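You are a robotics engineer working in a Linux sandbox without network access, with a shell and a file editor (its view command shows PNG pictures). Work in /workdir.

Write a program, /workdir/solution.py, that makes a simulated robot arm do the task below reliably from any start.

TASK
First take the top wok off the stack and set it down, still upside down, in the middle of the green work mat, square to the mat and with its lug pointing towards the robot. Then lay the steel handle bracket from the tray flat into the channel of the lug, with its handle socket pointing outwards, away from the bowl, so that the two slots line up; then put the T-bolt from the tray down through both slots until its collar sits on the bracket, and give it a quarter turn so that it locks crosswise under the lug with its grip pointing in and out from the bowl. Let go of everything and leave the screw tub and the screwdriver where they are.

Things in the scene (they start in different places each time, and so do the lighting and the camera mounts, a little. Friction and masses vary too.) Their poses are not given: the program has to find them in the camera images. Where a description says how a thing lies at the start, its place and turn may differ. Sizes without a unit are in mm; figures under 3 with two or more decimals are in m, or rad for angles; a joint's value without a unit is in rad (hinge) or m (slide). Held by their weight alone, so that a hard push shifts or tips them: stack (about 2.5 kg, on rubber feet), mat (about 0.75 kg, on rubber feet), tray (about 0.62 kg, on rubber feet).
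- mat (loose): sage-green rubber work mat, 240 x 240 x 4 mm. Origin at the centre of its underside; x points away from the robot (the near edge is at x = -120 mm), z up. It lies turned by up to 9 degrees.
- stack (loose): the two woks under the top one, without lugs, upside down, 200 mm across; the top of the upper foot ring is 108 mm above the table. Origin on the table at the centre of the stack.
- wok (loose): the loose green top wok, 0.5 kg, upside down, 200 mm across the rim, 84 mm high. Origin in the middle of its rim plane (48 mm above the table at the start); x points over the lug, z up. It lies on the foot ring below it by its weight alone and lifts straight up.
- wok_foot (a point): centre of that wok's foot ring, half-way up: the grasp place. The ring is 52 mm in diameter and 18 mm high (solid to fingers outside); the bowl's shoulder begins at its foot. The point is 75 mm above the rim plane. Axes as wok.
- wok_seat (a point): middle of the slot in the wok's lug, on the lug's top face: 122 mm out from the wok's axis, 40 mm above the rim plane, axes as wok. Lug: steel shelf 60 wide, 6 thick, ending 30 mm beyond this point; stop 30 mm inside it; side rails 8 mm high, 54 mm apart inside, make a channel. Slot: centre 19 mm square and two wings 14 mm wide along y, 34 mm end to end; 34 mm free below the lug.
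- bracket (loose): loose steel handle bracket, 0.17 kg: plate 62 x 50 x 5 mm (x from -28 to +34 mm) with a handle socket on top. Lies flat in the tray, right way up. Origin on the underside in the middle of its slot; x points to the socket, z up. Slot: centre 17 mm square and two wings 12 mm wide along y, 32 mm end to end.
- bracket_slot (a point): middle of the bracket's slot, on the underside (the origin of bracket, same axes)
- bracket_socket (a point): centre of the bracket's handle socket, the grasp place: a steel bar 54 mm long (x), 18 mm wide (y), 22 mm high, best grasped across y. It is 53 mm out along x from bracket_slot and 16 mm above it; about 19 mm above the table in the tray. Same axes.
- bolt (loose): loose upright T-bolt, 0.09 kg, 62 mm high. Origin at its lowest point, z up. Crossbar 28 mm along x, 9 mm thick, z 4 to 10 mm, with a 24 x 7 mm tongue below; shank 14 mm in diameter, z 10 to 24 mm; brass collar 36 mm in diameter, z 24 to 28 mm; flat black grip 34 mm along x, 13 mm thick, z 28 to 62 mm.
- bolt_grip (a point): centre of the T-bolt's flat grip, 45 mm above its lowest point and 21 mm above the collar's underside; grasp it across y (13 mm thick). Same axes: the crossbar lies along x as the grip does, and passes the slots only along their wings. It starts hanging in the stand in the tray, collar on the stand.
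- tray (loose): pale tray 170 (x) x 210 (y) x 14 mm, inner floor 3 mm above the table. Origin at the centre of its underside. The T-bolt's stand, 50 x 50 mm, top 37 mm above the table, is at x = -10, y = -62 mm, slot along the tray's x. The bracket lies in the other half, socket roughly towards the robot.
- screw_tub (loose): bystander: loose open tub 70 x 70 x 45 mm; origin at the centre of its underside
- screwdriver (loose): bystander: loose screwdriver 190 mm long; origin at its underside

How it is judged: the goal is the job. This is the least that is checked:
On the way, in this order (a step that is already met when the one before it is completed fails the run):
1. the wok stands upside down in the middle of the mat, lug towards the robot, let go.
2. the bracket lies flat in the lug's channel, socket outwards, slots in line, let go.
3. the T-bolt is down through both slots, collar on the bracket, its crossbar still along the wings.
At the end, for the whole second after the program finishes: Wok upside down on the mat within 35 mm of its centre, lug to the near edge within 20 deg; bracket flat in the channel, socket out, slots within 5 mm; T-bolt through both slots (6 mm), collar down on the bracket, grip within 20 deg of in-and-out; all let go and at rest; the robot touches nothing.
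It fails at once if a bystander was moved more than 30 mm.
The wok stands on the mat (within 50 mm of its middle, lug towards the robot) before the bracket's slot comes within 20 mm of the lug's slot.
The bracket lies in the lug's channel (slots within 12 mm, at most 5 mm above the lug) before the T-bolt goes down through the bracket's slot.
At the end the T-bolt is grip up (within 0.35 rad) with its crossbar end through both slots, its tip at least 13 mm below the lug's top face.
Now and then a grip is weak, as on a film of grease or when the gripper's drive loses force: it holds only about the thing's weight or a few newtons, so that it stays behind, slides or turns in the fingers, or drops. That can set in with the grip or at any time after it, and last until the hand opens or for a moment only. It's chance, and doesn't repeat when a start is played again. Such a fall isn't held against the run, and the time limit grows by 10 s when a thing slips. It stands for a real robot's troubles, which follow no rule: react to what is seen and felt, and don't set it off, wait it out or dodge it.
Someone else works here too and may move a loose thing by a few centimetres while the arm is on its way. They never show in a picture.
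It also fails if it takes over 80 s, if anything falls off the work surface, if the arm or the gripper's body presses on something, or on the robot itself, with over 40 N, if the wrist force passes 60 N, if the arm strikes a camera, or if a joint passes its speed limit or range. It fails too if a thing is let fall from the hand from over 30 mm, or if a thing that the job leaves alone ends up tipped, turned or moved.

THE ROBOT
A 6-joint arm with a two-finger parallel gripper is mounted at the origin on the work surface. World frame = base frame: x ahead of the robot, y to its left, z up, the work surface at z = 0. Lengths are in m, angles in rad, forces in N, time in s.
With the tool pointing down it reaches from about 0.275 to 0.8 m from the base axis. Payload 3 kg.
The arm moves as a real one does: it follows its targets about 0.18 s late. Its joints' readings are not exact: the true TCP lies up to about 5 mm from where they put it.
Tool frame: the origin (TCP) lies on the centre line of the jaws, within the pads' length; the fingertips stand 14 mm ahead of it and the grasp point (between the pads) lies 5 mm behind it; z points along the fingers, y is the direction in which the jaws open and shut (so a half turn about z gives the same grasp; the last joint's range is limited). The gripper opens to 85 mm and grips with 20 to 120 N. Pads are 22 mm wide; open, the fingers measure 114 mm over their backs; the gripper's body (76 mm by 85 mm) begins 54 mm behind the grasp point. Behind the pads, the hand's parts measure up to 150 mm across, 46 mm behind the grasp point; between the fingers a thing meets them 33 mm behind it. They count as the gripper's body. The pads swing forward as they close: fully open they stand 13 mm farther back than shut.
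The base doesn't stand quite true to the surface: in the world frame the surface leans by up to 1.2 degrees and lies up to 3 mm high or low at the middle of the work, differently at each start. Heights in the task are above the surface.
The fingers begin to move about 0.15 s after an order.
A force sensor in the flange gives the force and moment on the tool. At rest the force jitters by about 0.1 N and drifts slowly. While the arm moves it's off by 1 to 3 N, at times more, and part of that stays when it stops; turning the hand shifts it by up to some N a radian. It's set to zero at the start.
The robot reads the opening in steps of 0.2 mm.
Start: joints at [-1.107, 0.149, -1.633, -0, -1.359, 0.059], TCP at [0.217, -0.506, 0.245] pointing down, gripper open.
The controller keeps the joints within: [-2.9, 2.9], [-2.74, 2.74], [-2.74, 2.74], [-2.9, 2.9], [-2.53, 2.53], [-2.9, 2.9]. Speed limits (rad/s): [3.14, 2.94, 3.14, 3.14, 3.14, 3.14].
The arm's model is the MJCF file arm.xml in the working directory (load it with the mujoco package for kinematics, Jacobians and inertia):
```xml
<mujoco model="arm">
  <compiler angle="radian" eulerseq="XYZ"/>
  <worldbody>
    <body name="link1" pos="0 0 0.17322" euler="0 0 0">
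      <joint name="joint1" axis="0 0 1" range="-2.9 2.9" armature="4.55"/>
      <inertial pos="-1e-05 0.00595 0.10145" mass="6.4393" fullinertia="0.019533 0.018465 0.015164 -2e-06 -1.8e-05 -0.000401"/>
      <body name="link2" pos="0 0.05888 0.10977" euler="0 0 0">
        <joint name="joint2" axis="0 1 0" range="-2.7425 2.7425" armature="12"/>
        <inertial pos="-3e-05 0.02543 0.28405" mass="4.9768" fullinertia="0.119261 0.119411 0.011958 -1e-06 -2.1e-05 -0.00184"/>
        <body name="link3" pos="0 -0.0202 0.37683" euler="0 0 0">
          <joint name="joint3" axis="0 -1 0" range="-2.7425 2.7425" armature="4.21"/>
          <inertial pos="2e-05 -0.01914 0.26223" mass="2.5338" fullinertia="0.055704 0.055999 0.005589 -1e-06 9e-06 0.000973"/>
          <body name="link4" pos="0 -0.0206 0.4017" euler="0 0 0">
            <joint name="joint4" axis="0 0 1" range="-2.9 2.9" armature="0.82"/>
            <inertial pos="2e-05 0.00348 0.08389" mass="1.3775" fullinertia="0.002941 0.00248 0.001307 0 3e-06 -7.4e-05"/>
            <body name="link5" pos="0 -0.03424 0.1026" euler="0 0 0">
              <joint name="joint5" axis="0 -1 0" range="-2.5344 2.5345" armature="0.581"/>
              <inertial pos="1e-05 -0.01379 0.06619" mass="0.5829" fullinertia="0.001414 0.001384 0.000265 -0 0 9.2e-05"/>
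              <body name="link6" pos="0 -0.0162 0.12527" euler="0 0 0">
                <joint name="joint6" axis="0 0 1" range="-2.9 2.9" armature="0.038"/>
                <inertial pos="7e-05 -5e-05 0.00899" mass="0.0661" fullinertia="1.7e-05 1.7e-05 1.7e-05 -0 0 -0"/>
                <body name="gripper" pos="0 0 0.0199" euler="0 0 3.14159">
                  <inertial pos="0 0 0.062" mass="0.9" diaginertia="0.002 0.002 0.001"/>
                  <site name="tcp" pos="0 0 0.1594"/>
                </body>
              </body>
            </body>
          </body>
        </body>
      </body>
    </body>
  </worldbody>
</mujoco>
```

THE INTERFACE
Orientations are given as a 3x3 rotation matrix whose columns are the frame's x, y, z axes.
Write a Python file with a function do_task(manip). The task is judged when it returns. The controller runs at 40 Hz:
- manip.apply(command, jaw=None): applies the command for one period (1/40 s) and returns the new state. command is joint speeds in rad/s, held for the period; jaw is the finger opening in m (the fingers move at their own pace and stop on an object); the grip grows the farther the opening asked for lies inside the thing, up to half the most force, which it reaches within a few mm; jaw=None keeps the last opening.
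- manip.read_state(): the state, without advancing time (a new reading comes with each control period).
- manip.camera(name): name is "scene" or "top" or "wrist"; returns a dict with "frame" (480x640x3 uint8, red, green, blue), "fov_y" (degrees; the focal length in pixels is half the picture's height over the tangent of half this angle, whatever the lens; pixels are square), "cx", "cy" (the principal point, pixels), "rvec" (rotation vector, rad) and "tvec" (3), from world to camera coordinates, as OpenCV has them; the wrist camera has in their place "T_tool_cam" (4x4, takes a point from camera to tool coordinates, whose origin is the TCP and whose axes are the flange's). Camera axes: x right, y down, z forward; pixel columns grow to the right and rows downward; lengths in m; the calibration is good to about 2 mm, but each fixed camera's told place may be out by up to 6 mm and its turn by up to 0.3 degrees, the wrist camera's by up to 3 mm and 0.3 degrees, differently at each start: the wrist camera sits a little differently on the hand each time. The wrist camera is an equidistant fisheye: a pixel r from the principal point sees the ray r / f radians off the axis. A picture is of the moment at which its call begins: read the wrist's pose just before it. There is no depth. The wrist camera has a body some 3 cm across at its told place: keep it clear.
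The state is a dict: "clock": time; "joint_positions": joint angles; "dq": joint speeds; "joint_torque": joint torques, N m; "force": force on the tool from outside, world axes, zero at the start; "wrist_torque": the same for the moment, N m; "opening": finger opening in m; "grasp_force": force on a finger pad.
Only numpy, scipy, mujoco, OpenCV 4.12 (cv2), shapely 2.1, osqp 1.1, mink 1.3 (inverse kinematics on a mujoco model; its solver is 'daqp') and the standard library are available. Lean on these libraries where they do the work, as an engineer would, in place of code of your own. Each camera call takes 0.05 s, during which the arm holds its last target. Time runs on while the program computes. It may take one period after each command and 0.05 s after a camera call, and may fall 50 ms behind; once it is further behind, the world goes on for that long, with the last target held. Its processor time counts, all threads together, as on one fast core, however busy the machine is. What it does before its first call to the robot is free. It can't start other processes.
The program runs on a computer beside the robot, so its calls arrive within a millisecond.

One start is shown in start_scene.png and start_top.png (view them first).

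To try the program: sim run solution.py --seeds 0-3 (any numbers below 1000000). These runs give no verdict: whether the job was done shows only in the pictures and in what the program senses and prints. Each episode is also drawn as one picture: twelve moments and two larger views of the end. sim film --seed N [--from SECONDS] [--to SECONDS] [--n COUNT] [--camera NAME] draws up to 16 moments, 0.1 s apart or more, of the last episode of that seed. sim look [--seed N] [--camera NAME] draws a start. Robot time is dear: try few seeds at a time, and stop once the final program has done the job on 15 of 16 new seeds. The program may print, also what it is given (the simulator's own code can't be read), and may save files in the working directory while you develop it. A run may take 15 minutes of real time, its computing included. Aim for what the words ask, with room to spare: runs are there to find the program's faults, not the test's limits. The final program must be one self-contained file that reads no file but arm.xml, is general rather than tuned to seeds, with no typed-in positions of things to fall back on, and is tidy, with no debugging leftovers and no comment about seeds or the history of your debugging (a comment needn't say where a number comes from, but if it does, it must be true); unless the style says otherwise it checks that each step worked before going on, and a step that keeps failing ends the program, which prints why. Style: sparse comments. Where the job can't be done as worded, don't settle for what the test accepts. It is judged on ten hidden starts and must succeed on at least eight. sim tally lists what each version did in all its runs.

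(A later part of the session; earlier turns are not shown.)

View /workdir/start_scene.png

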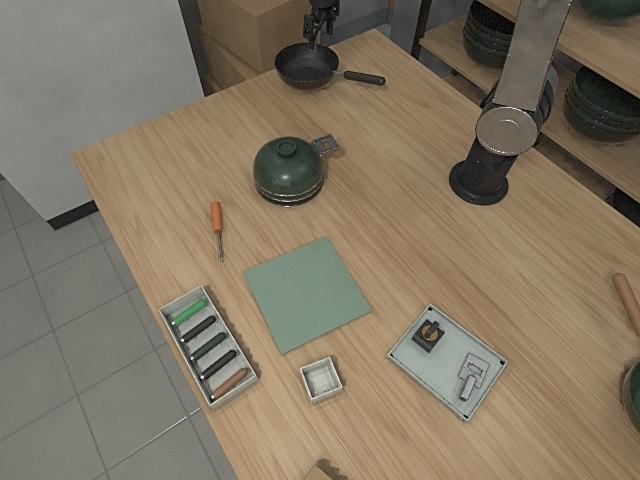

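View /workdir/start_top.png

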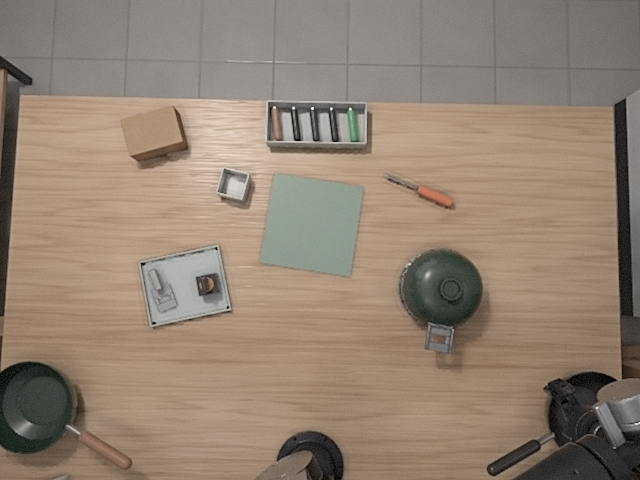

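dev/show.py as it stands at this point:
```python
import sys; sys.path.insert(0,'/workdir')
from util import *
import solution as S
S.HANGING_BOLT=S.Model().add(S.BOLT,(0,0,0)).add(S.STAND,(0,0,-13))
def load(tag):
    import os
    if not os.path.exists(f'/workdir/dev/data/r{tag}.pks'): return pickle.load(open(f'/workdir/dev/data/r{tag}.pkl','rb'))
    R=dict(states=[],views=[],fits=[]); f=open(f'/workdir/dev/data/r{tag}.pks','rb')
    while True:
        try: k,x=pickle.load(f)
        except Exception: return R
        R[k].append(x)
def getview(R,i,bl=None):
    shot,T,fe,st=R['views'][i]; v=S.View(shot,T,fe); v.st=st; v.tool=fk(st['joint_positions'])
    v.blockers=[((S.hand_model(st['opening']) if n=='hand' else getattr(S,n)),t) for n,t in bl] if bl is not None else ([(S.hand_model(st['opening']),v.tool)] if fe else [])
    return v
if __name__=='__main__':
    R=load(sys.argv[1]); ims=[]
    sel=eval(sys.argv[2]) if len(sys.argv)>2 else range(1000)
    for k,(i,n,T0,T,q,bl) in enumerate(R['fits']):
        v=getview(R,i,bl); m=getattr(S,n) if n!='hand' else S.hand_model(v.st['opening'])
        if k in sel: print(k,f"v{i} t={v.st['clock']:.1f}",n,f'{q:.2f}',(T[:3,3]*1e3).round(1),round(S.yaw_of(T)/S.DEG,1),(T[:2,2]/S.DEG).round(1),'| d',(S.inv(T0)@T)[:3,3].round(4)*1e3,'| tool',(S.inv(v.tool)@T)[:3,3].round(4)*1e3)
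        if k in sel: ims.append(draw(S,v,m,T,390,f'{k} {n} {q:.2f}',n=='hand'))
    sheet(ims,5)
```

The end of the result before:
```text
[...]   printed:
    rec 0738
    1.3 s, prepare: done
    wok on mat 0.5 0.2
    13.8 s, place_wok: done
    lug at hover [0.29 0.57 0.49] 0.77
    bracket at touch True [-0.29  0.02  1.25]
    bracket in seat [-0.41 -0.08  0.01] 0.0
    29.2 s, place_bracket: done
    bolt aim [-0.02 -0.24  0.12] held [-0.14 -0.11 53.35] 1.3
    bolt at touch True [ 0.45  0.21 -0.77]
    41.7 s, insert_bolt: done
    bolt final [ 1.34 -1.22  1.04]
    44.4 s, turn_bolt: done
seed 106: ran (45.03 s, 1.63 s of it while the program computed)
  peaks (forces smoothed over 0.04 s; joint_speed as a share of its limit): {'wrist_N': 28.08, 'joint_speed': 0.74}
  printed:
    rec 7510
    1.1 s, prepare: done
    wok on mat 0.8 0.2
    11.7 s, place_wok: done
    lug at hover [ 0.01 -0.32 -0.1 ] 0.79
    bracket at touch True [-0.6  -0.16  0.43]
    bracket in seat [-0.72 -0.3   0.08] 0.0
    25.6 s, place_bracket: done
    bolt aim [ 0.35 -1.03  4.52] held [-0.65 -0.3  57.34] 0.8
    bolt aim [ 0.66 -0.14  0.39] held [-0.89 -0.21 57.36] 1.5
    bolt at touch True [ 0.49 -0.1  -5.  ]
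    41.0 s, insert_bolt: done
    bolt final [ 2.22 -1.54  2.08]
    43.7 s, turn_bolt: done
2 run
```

```bash
cd /workdir/dev && python show.py 7510 "range(23,70)"; python - <<'E'
from show import *
R=load('0738'); print(' '.join(f'{f[1][:3]}{f[4]:.2f}' for f in R['fits']))
E
```

```text
23 v13 t=27.0 BOLT 0.77 [418.7 336.8  12.3] -14.2 [-0.1 -0.4] | d [ 0.4 -1.6 -2.1] | tool [ 47.3   1.6 118.6]
24 v14 t=27.8 BOLT 0.69 [418.4 337.1  12.6] -14.7 [ 0.2 -0.4] | d [-0.4  0.2  0.2] | tool [ 1.2 -0.7 88.6]
25 v14 t=27.8 STAND 0.93 [419.1 336.9   0.9] -14.6 [-0.1 -0.1] | d [ 0.7 -0.   1.4] | tool [  1.9  -0.7 100.2]
26 v15 t=31.0 BOLT 0.58 [418.9 337.3  44. ] -14.6 [ 0.1 -0.1] | d [ 0.4 -0.3 -0.1] | tool [ 0.4  0.3 53.3]
27 v15 t=31.0 BOLT 0.62 [419.2 337.4  44.1] -14.7 [ 0.1 -0.1] | d [ 0.6 -0.  -0. ] | tool [ 0.6  0.  53.3]
28 v15 t=31.0 BOLT 0.59 [418.6 337.6  42.1] -14.7 [ 0.  -0.1] | d [-0. -0. -0.] | tool [-0.   0.  55.3]
29 v15 t=31.0 BOLT 0.54 [417.9 337.7  40.1] -14.7 [-0.1 -0.1] | d [-0.7 -0.2 -0. ] | tool [-0.7  0.2 57.2]
30 v15 t=31.0 BOLT 0.57 [417.3 337.6  38.1] -14.6 [-0.  -0.1] | d [-1.3 -0.4 -0. ] | tool [-1.3  0.4 59.3]
31 v15 t=31.0 BOLT 0.54 [416.8 337.6  36.2] -14.6 [-0.2 -0. ] | d [-1.7 -0.5  0.1] | tool [-1.7  0.5 61.2]
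32 v15 t=31.0 BOLT 0.55 [416.4 337.6  34.2] -14.7 [-0.4  0. ] | d [-2.2 -0.6  0.1] | tool [-2.2  0.6 63.1]
33 v15 t=31.0 BOLT 0.44 [415.9 337.6  32.2] -14.7 [-0.1 -0.1] | d [-2.6 -0.7  0.1] | tool [-2.6  0.7 65.1]
34 v15 t=31.0 BOLT 0.43 [415.4 337.8  30.2] -14.7 [ 0.2 -0.1] | d [-3.1 -0.6  0.1] | tool [-3.1  0.6 67.1]
35 v15 t=31.0 BOLT 0.48 [414.9 338.   28.3] -14.7 [ 0.3 -0.2] | d [-3.6 -0.6  0.2] | tool [-3.6  0.6 69.1]
36 v15 t=31.0 BOLT 0.26 [416.3 338.5  26.2] -14.6 [ 0.  -0.1] | d [-2.5  0.2  0.1] | tool [-2.5 -0.2 71.2]
37 v15 t=31.0 BOLT 0.14 [416.5 338.4  24.2] -14.7 [ 0.1 -0.1] | d [-2.2  0.1  0.1] | tool [-2.2 -0.1 73.2]
38 v16 t=32.8 BOLT 0.68 [521.6 126.2  72.3] -97.0 [-0.1 -0.3] | d [-0.2  0.6 -0. ] | tool [ 0.2 -0.3 53.3]
39 v16 t=32.8 BRACKET 0.89 [511.4  56.1  42.3] 172.6 [-0.5 -0.6] | d [1.1 1.1 0.5] | tool [71.   1.4 83.3]
40 v17 t=34.4 BOLT 0.60 [511.4  55.8  60.8] -97.4 [-0.1 -0.6] | d [ 0.3 -0.1 -0.1] | tool [ 0.5 -0.2 53.4]
41 v17 t=34.4 BOLT 0.60 [511.4  55.8  60.8] -97.4 [-0.1 -0.6] | d [ 0.3 -0.1 -0.1] | tool [ 0.5 -0.2 53.4]
42 v17 t=34.4 BOLT 0.61 [511.5  56.4  58.8] -97.4 [-0.1 -0.6] | d [-0.3 -0.  -0.1] | tool [-0.1 -0.2 55.4]
43 v17 t=34.4 BOLT 0.64 [511.6  57.   56.8] -97.4 [-0.2 -0.8] | d [-0.9  0.  -0. ] | tool [-0.7 -0.3 57.3]
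44 v17 t=34.4 BOLT 0.63 [511.6  57.6  54.8] -97.4 [-0.2 -0.8] | d [-1.4 -0.  -0. ] | tool [-1.2 -0.3 59.3]
45 v17 t=34.4 BOLT 0.63 [511.6  58.1  52.9] -97.4 [-0.2 -0.8] | d [-2.  -0.2  0. ] | tool [-1.8 -0.1 61.3]
46 v17 t=34.4 BOLT 0.59 [511.6  58.7  51. ] -97.4 [-0.2 -0.9] | d [-2.5 -0.2  0.1] | tool [-2.3 -0.1 63.2]
47 v17 t=34.4 BOLT 0.61 [511.7  59.2  49. ] -97.4 [-0.2 -1. ] | d [-3.1 -0.2  0.1] | tool [-2.9 -0.1 65.2]
48 v17 t=34.4 BOLT 0.61 [511.7  59.7  47. ] -97.4 [-0.2 -1.1] | d [-3.6 -0.2  0.2] | tool [-3.4 -0.1 67.1]
49 v17 t=34.4 BOLT 0.61 [511.8  60.2  45.1] -97.4 [-0.2 -1.1] | d [-4.  -0.2  0.2] | tool [-3.8 -0.1 69.1]
50 v17 t=34.4 BOLT 0.19 [511.4  57.9  42.9] -97.4 [-0.1 -0.4] | d [-1.8 -0.4  0. ] | tool [-1.6  0.1 71.3]
51 v17 t=34.4 BOLT 0.23 [511.9  58.1  40.9] -97.4 [-0.1 -0.4] | d [-2.   0.2  0. ] | tool [-1.8 -0.5 73.3]
52 v17 t=34.4 BRACKET 0.56 [511.9  56.   42.5] 171.5 [-0.  0.] | d [-0.5  0.1  0.2] | tool [ 0.3 -0.7 71.7]
53 v17 t=34.4 BRACKET 0.58 [511.9  55.9  42.8] 171.5 [-0.   0.1] | d [-0.5  0.1  0.5] | tool [ 0.3 -0.7 71.4]
54 v18 t=35.9 BOLT 0.71 [523.1 123.1  74.1] -98.5 [-0.4 -1.5] | d [-0.4  0.  -0. ] | tool [-1.  -0.3 57.3]
55 v18 t=35.9 BRACKET 0.89 [511.4  56.1  42.9] 172.7 [-0.2 -0.4] | d [ 0.5 -0.1  0.1] | tool [67.   1.4 88.5]
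56 v19 t=37.5 BOLT 0.68 [511.3  56.2  61.4] -97.4 [-0.2 -1.5] | d [ 0.1 -0.1 -0. ] | tool [-0.9 -0.2 57.4]
57 v19 t=37.5 BRACKET 0.60 [512.   55.8  43.2] 171.4 [-0.1 -0. ] | d [-0.6  0.2  0.4] | tool [-0.5 -0.9 75.5]
58 v19 t=37.5 BRACKET 0.60 [512.   55.8  43.2] 171.3 [-0.2 -0. ] | d [-0.6  0.2  0.4] | tool [-0.5 -1.  75.5]
59 v20 t=43.7 BOLT 0.73 [511.8  55.4  22.1] -9.3 [ 0.5 -0.7] | d [0.6 0.3 2.9] | tool [-0.5 -0.5 99.9]
60 v20 t=43.7 BRACKET 0.78 [513.   57.1  42.6] 172.8 [-0.  -0.3] | d [-0.8 -1.5 -0.6] | tool [ 0.4 -2.4 79.3]
MAT0.91 TRA0.81 FAR0.81 han0.99 LUG0.52 LUG0.84 WOK0.85 LUG0.89 WOK0.82 WOK0.76 WOK0.37 WOK0.51 WOK0.51 WOK0.38 WOK0.79 WOK0.57 WOK0.64 WOK0.78 WOK0.69 WOK0.66 WOK0.57 WOK0.68 WOK0.58 MAT0.94 LUG0.91 WOK0.87 MAT0.87 TRA0.96 BRA0.74 BRA0.78 BRA0.82 BRA0.82 LUG0.92 BRA0.88 LUG0.77 BRA0.89 BOL0.94 BOL0.74 STA0.97 BOL0.78 BOL0.81 BRA0.93 BOL0.81 BRA0.79 BOL0.82 BRA0.86
```

View /workdir/m.png

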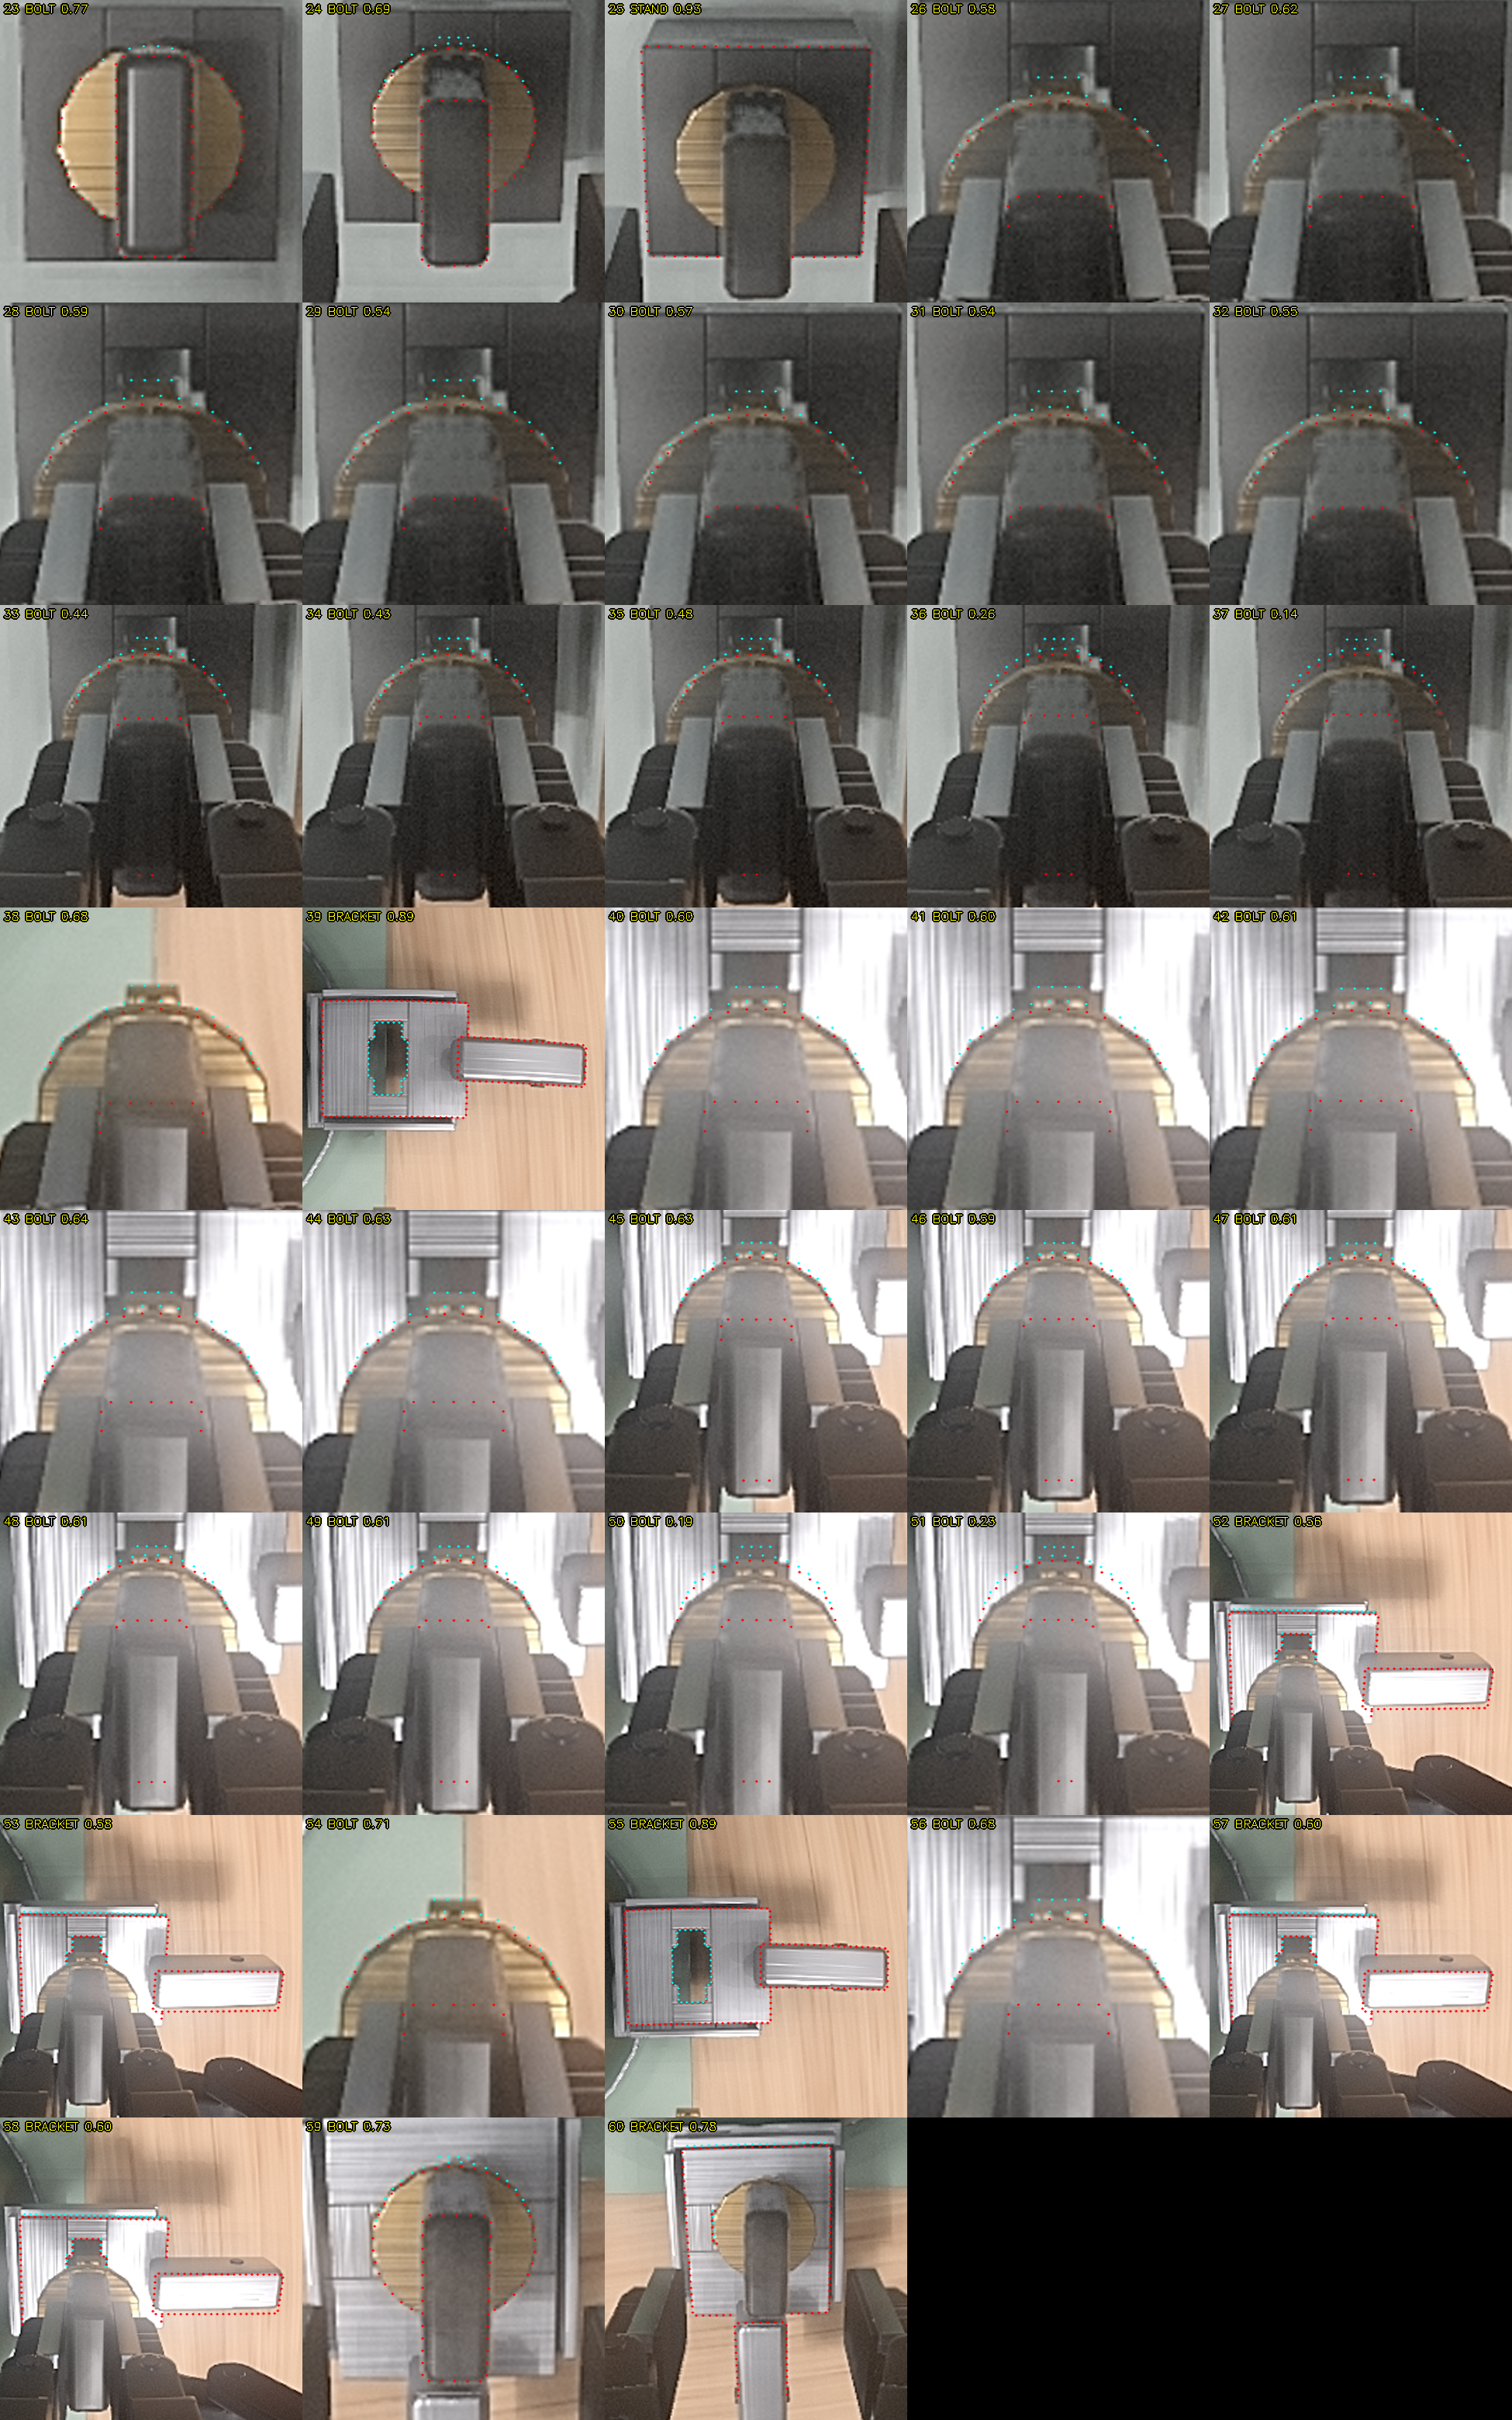

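```bash
cd /workdir && sim film --seed 105 --from 34 --to 42 --n 16 --camera wrist; python - <<'E'
import cv2,numpy as np
out=[]
for f,ids in (('pics/part_6_105.png',(0,1,2,3,4,6,7,10)),('pics/part_8_105.png',(0,3,5,7,9,11,13,14))):
    im=cv2.imread(f); row=[]
    for k in ids:
        t=im[225*(k//4):225*(k//4+1),300*(k%4):300*(k%4+1)]
        row.append(cv2.resize(t[100:165,127:177],None,fx=5,fy=5,interpolation=cv2.INTER_CUBIC))
    out.append(np.hstack(row))
cv2.imwrite('m3.png',np.vstack(out))
E
cd dev; python show.py 0738 "range(3,24)"
```

View /workdir/m3.png

View /workdir/m.png

```text
picture: /workdir/pics/part_8_105.png
3 v1 t=1.3 hand 0.99 [ 213.8 -505.9  246. ] -66.8 [-0.   0.1] | d [-0.5  2.7 -1.2] | tool [-0.5  2.7 -1.2]
4 v2 t=4.0 LUG 0.52 [315.9 297.3  91.9] 172.3 [ 0.4 -0.1] | d [9.6 9.5 2.9] | tool [ 77.4  92.6 118.4]
5 v2 t=4.0 LUG 0.84 [315.5 294.3  91.8] 172.2 [0.4 0.3] | d [ 9.5 12.5  2.8] | tool [ 80.4  92.6 118.5]
6 v2 t=4.0 WOK 0.85 [435.2 277.5  48.8] 172.1 [0.8 0. ] | d [ 1.1  0.5 -3. ] | tool [ 77.  -28.2 161.7]
7 v3 t=5.2 LUG 0.89 [315.1 294.6  91.4] 172.0 [0.8 0. ] | d [-0.7 -0.4  2.6] | tool [  1.5 122.   68.1]
8 v3 t=5.2 WOK 0.82 [435.  278.1  48.8] 172.1 [ 1. -0.] | d [ 1.  -0.4 -2.5] | tool [  1.4   1.  110.6]
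9 v4 t=7.6 WOK 0.76 [435.6 277.8  59.6] 172.1 [0.8 0.1] | d [ 1.1  0.8 -1.1] | tool [ 0.8  1.1 81.5]
10 v5 t=10.6 WOK 0.37 [569.8  40.3  32.1] 176.2 [1.5 1.9] | d [ 0.8  2.7 -3.4] | tool [ 3.6  1.9 84.9]
11 v5 t=10.6 WOK 0.51 [574.8  38.3  33.1] 177.8 [1.4 4. ] | d [-4.3 -4.4 -2.4] | tool [ 5.3 -3.2 83.9]
12 v5 t=10.6 WOK 0.51 [576.4  37.5  38.6] 176.5 [-1. -1.] | d [-5.9  5.1  3.1] | tool [ 6.  -4.8 78.5]
13 v5 t=10.6 WOK 0.38 [574.7  42.2  33.3] 176.9 [ 0.7 -2.2] | d [-4.   9.3 -1.6] | tool [ 1.4 -2.9 83.7]
14 v5 t=10.6 WOK 0.79 [572.1  40.9  31.6] 177.2 [-0.2  1.6] | d [-1.5 -6.5  0.3] | tool [ 2.8 -0.4 85.4]
15 v5 t=10.6 WOK 0.57 [572.8  37.7  31.8] 175.9 [0.5 0.9] | d [-2.4  5.2  0.3] | tool [ 6.  -1.3 85.3]
16 v5 t=10.6 WOK 0.64 [571.3  40.   29.6] 176.1 [ 0.4 -0.5] | d [-0.8 11.6 -1.1] | tool [ 3.7  0.4 87.4]
17 v5 t=10.6 WOK 0.78 [572.1  40.9  31.4] 177.3 [-0.2  1.6] | d [-1.4 -6.2  4.1] | tool [ 2.8 -0.3 85.6]
18 v5 t=10.6 WOK 0.69 [570.5  40.5  28.1] 176.4 [0.7 0.2] | d [0.1 2.5 0.6] | tool [ 3.3  1.3 89. ]
19 v5 t=10.6 WOK 0.66 [571.4  40.1  30.3] 176.0 [-0.1 -0.9] | d [-0.8 11.   3.6] | tool [ 3.6  0.3 86.7]
20 v5 t=10.6 WOK 0.57 [566.9  42.4  21.9] 178.1 [1.8 3.5] | d [ 3.8 -8.  -1.3] | tool [ 1.6  4.9 95.1]
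21 v5 t=10.6 WOK 0.68 [569.2  42.2  26.1] 176.9 [0.9 0.2] | d [1.5 0.8 2.6] | tool [ 1.6  2.5 90.9]
22 v5 t=10.6 WOK 0.58 [566.9  43.5  22.2] 176.4 [ 1.3 -1.4] | d [ 3.8  8.3 -0.9] | tool [ 0.5  4.9 94.8]
23 v5 t=10.6 MAT 0.94 [582.1  55.    0.2] -2.1 [-0.1 -0.2] | d [10.1 11.9 -0.6] | tool [-11.8  -9.7 116.8]
```

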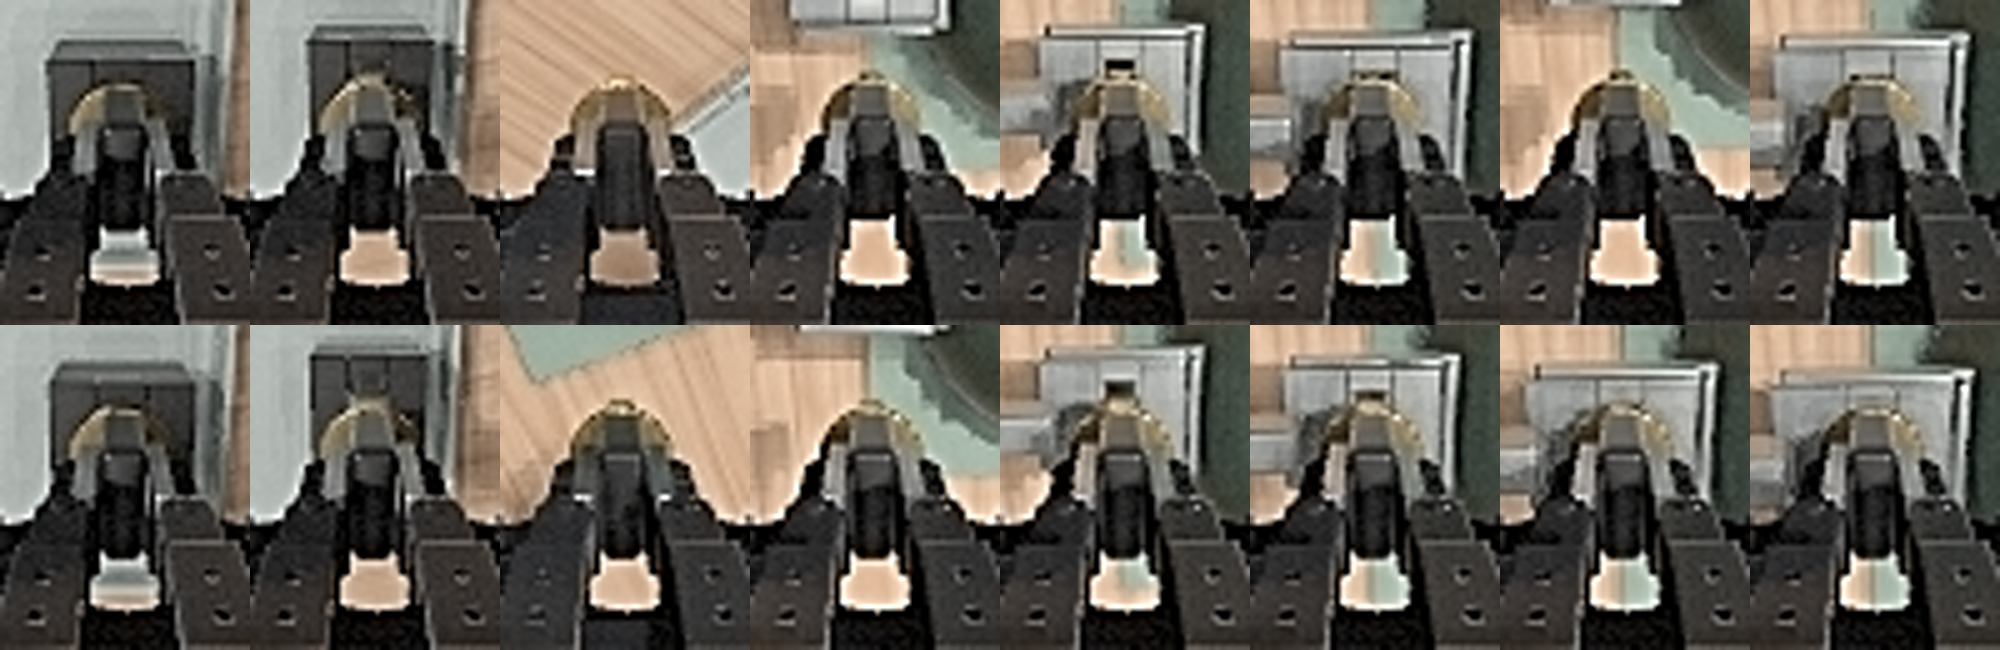

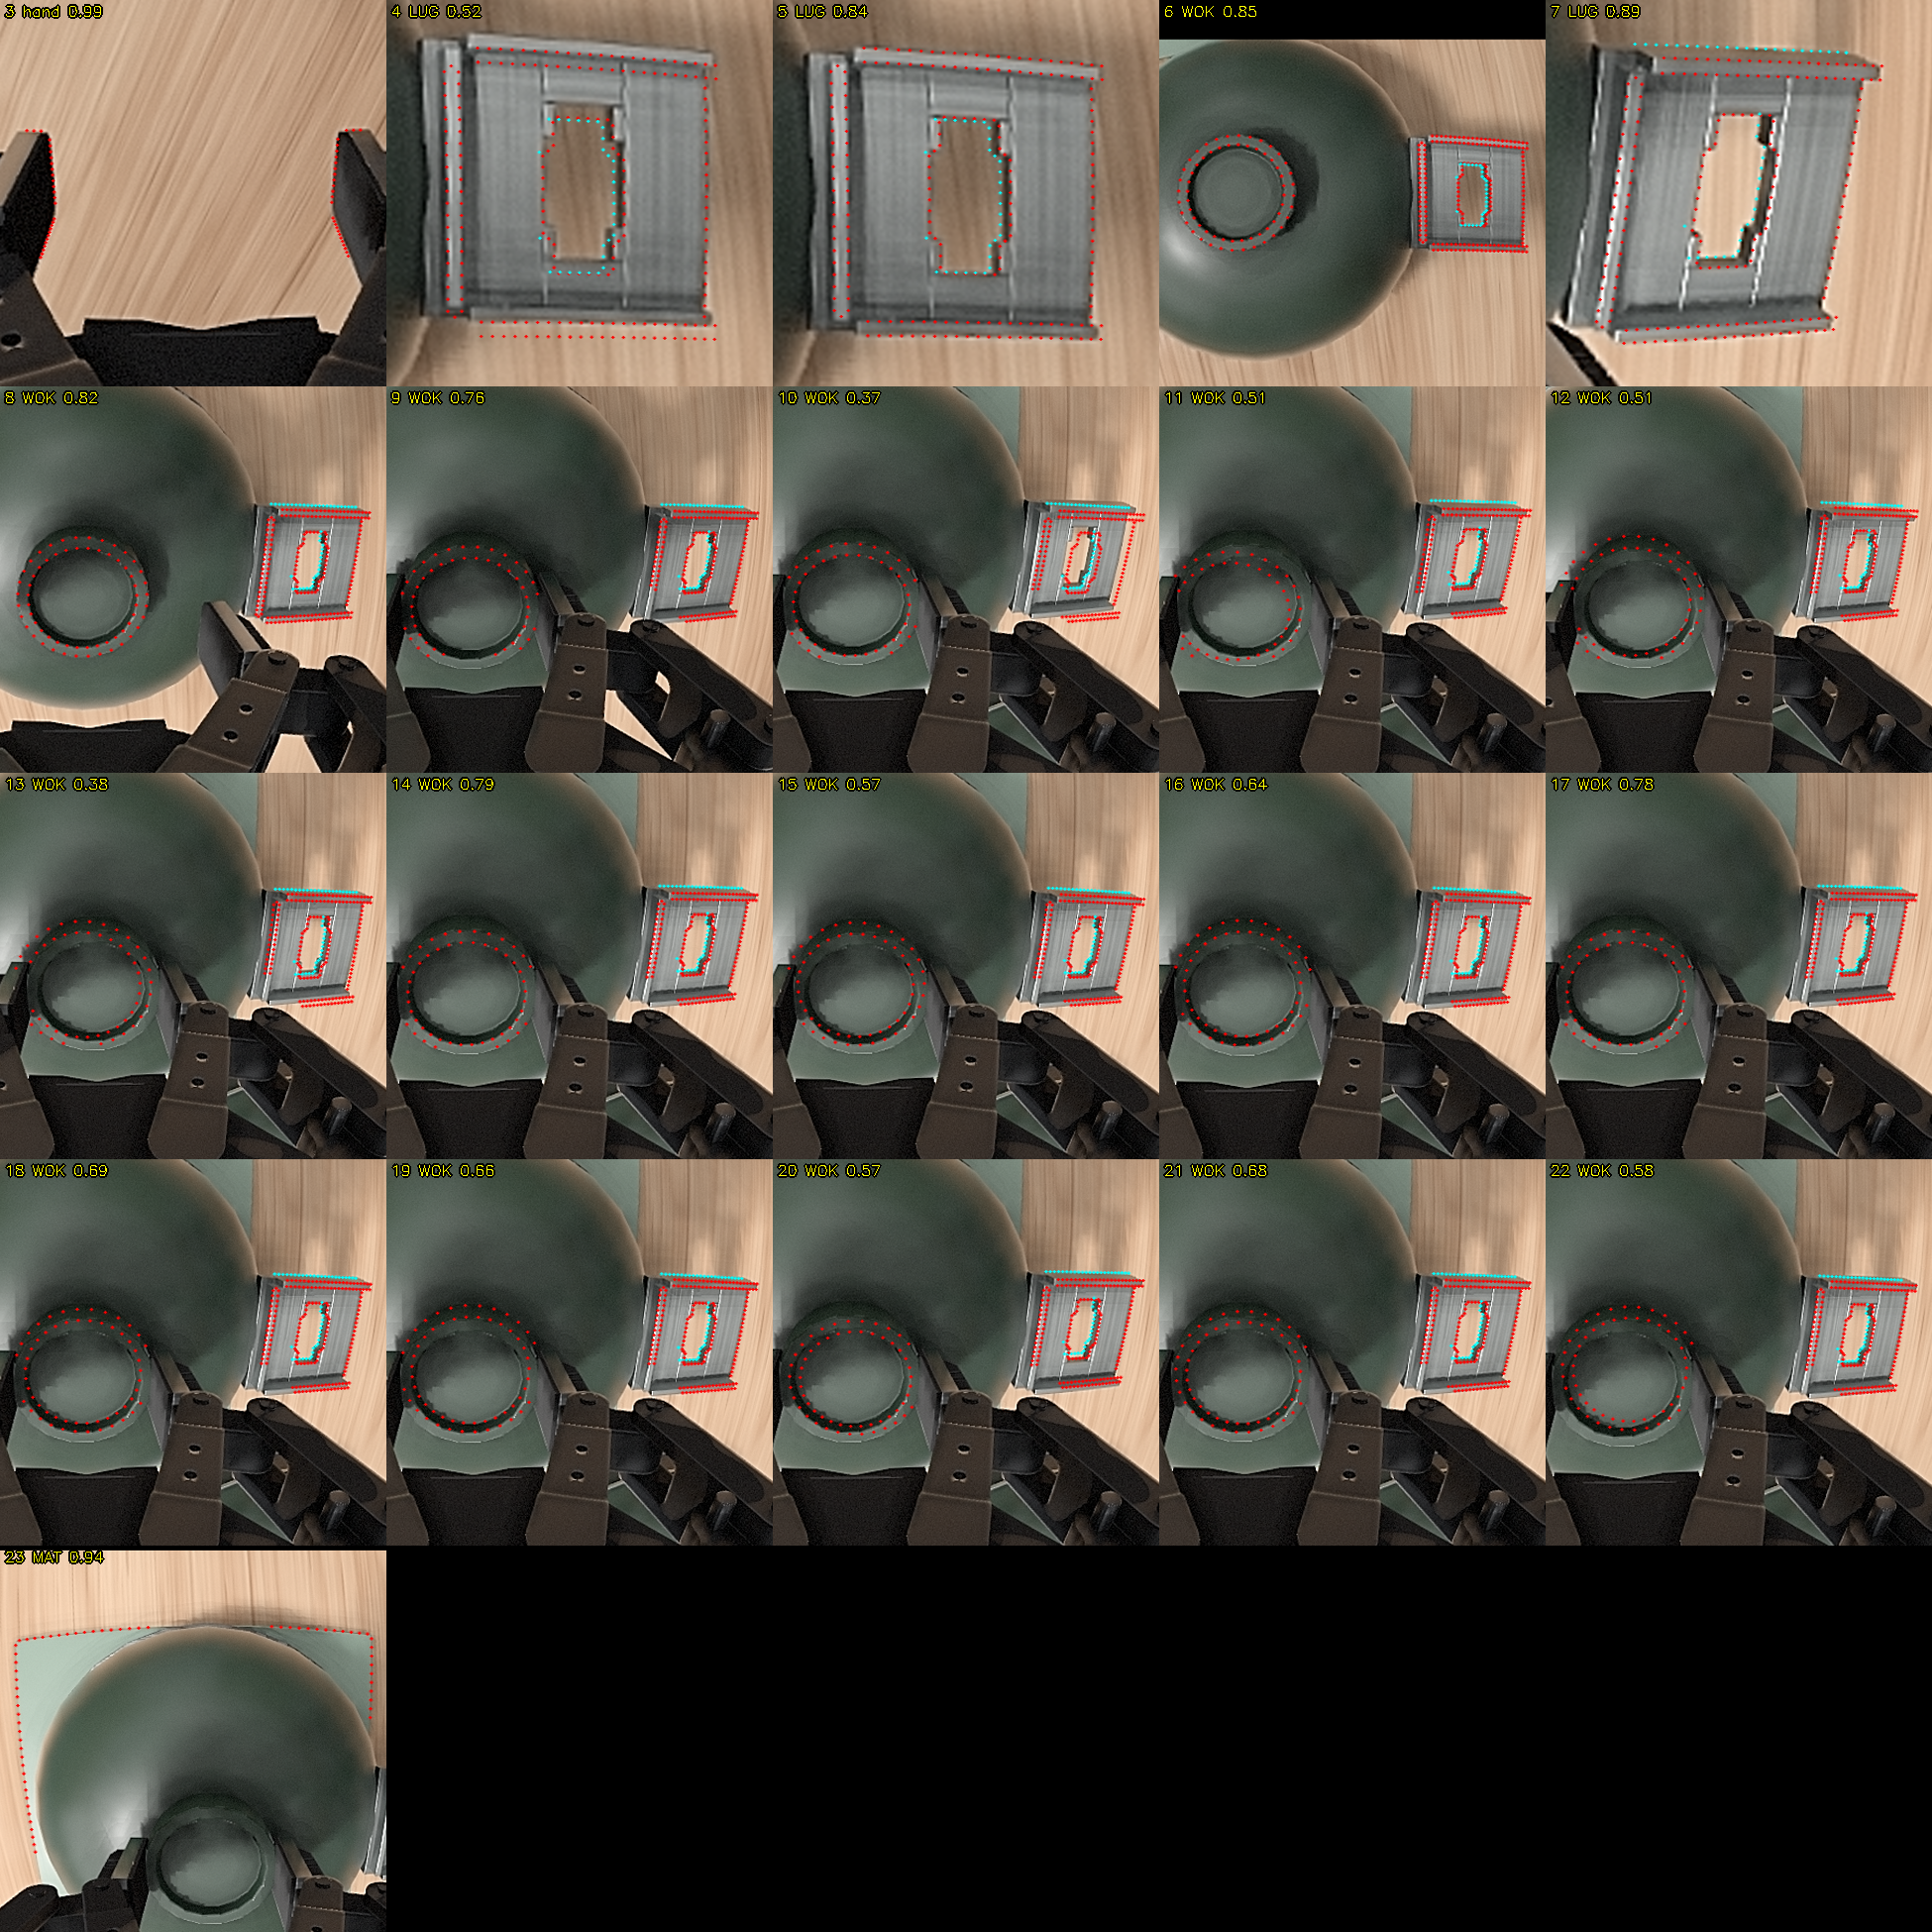

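```bash
cd /workdir/dev && cat > t11.py <<'E'
from show import *
import glob
ims=[]
for tag in ('7510','0738','4355','8798'):
    R=load(tag); seen=set()
    for i,n,T0,T,q,bl in R['fits']:
        v=getview(R,i,[b for b in bl if b[0]=='hand'])
        if n=='BOLT' and v.st['opening']<.014 and i not in seen and len(seen)<3:
            seen.add(i)
            if len(seen)==1: print(S.transform(S.inv(v.tool),v.eye)*1e3, v.f, v.st['opening'])
            ims.append(draw(S,v,S.BOLT,T,480,f'{tag} {i}',True))
sheet(ims,4)
E
python t11.py
```

View /workdir/m.png

```text
[  68.348    -0.0984 -127.7381] 373.16315114546853 0.011778
[  67.8085   -2.3017 -127.9612] 373.16315114546853 0.011929
[  69.1733   -0.0682 -126.1932] 373.16315114546853 0.011929
[  67.1664    1.5204 -129.728 ] 373.16315114546853 0.011778
```

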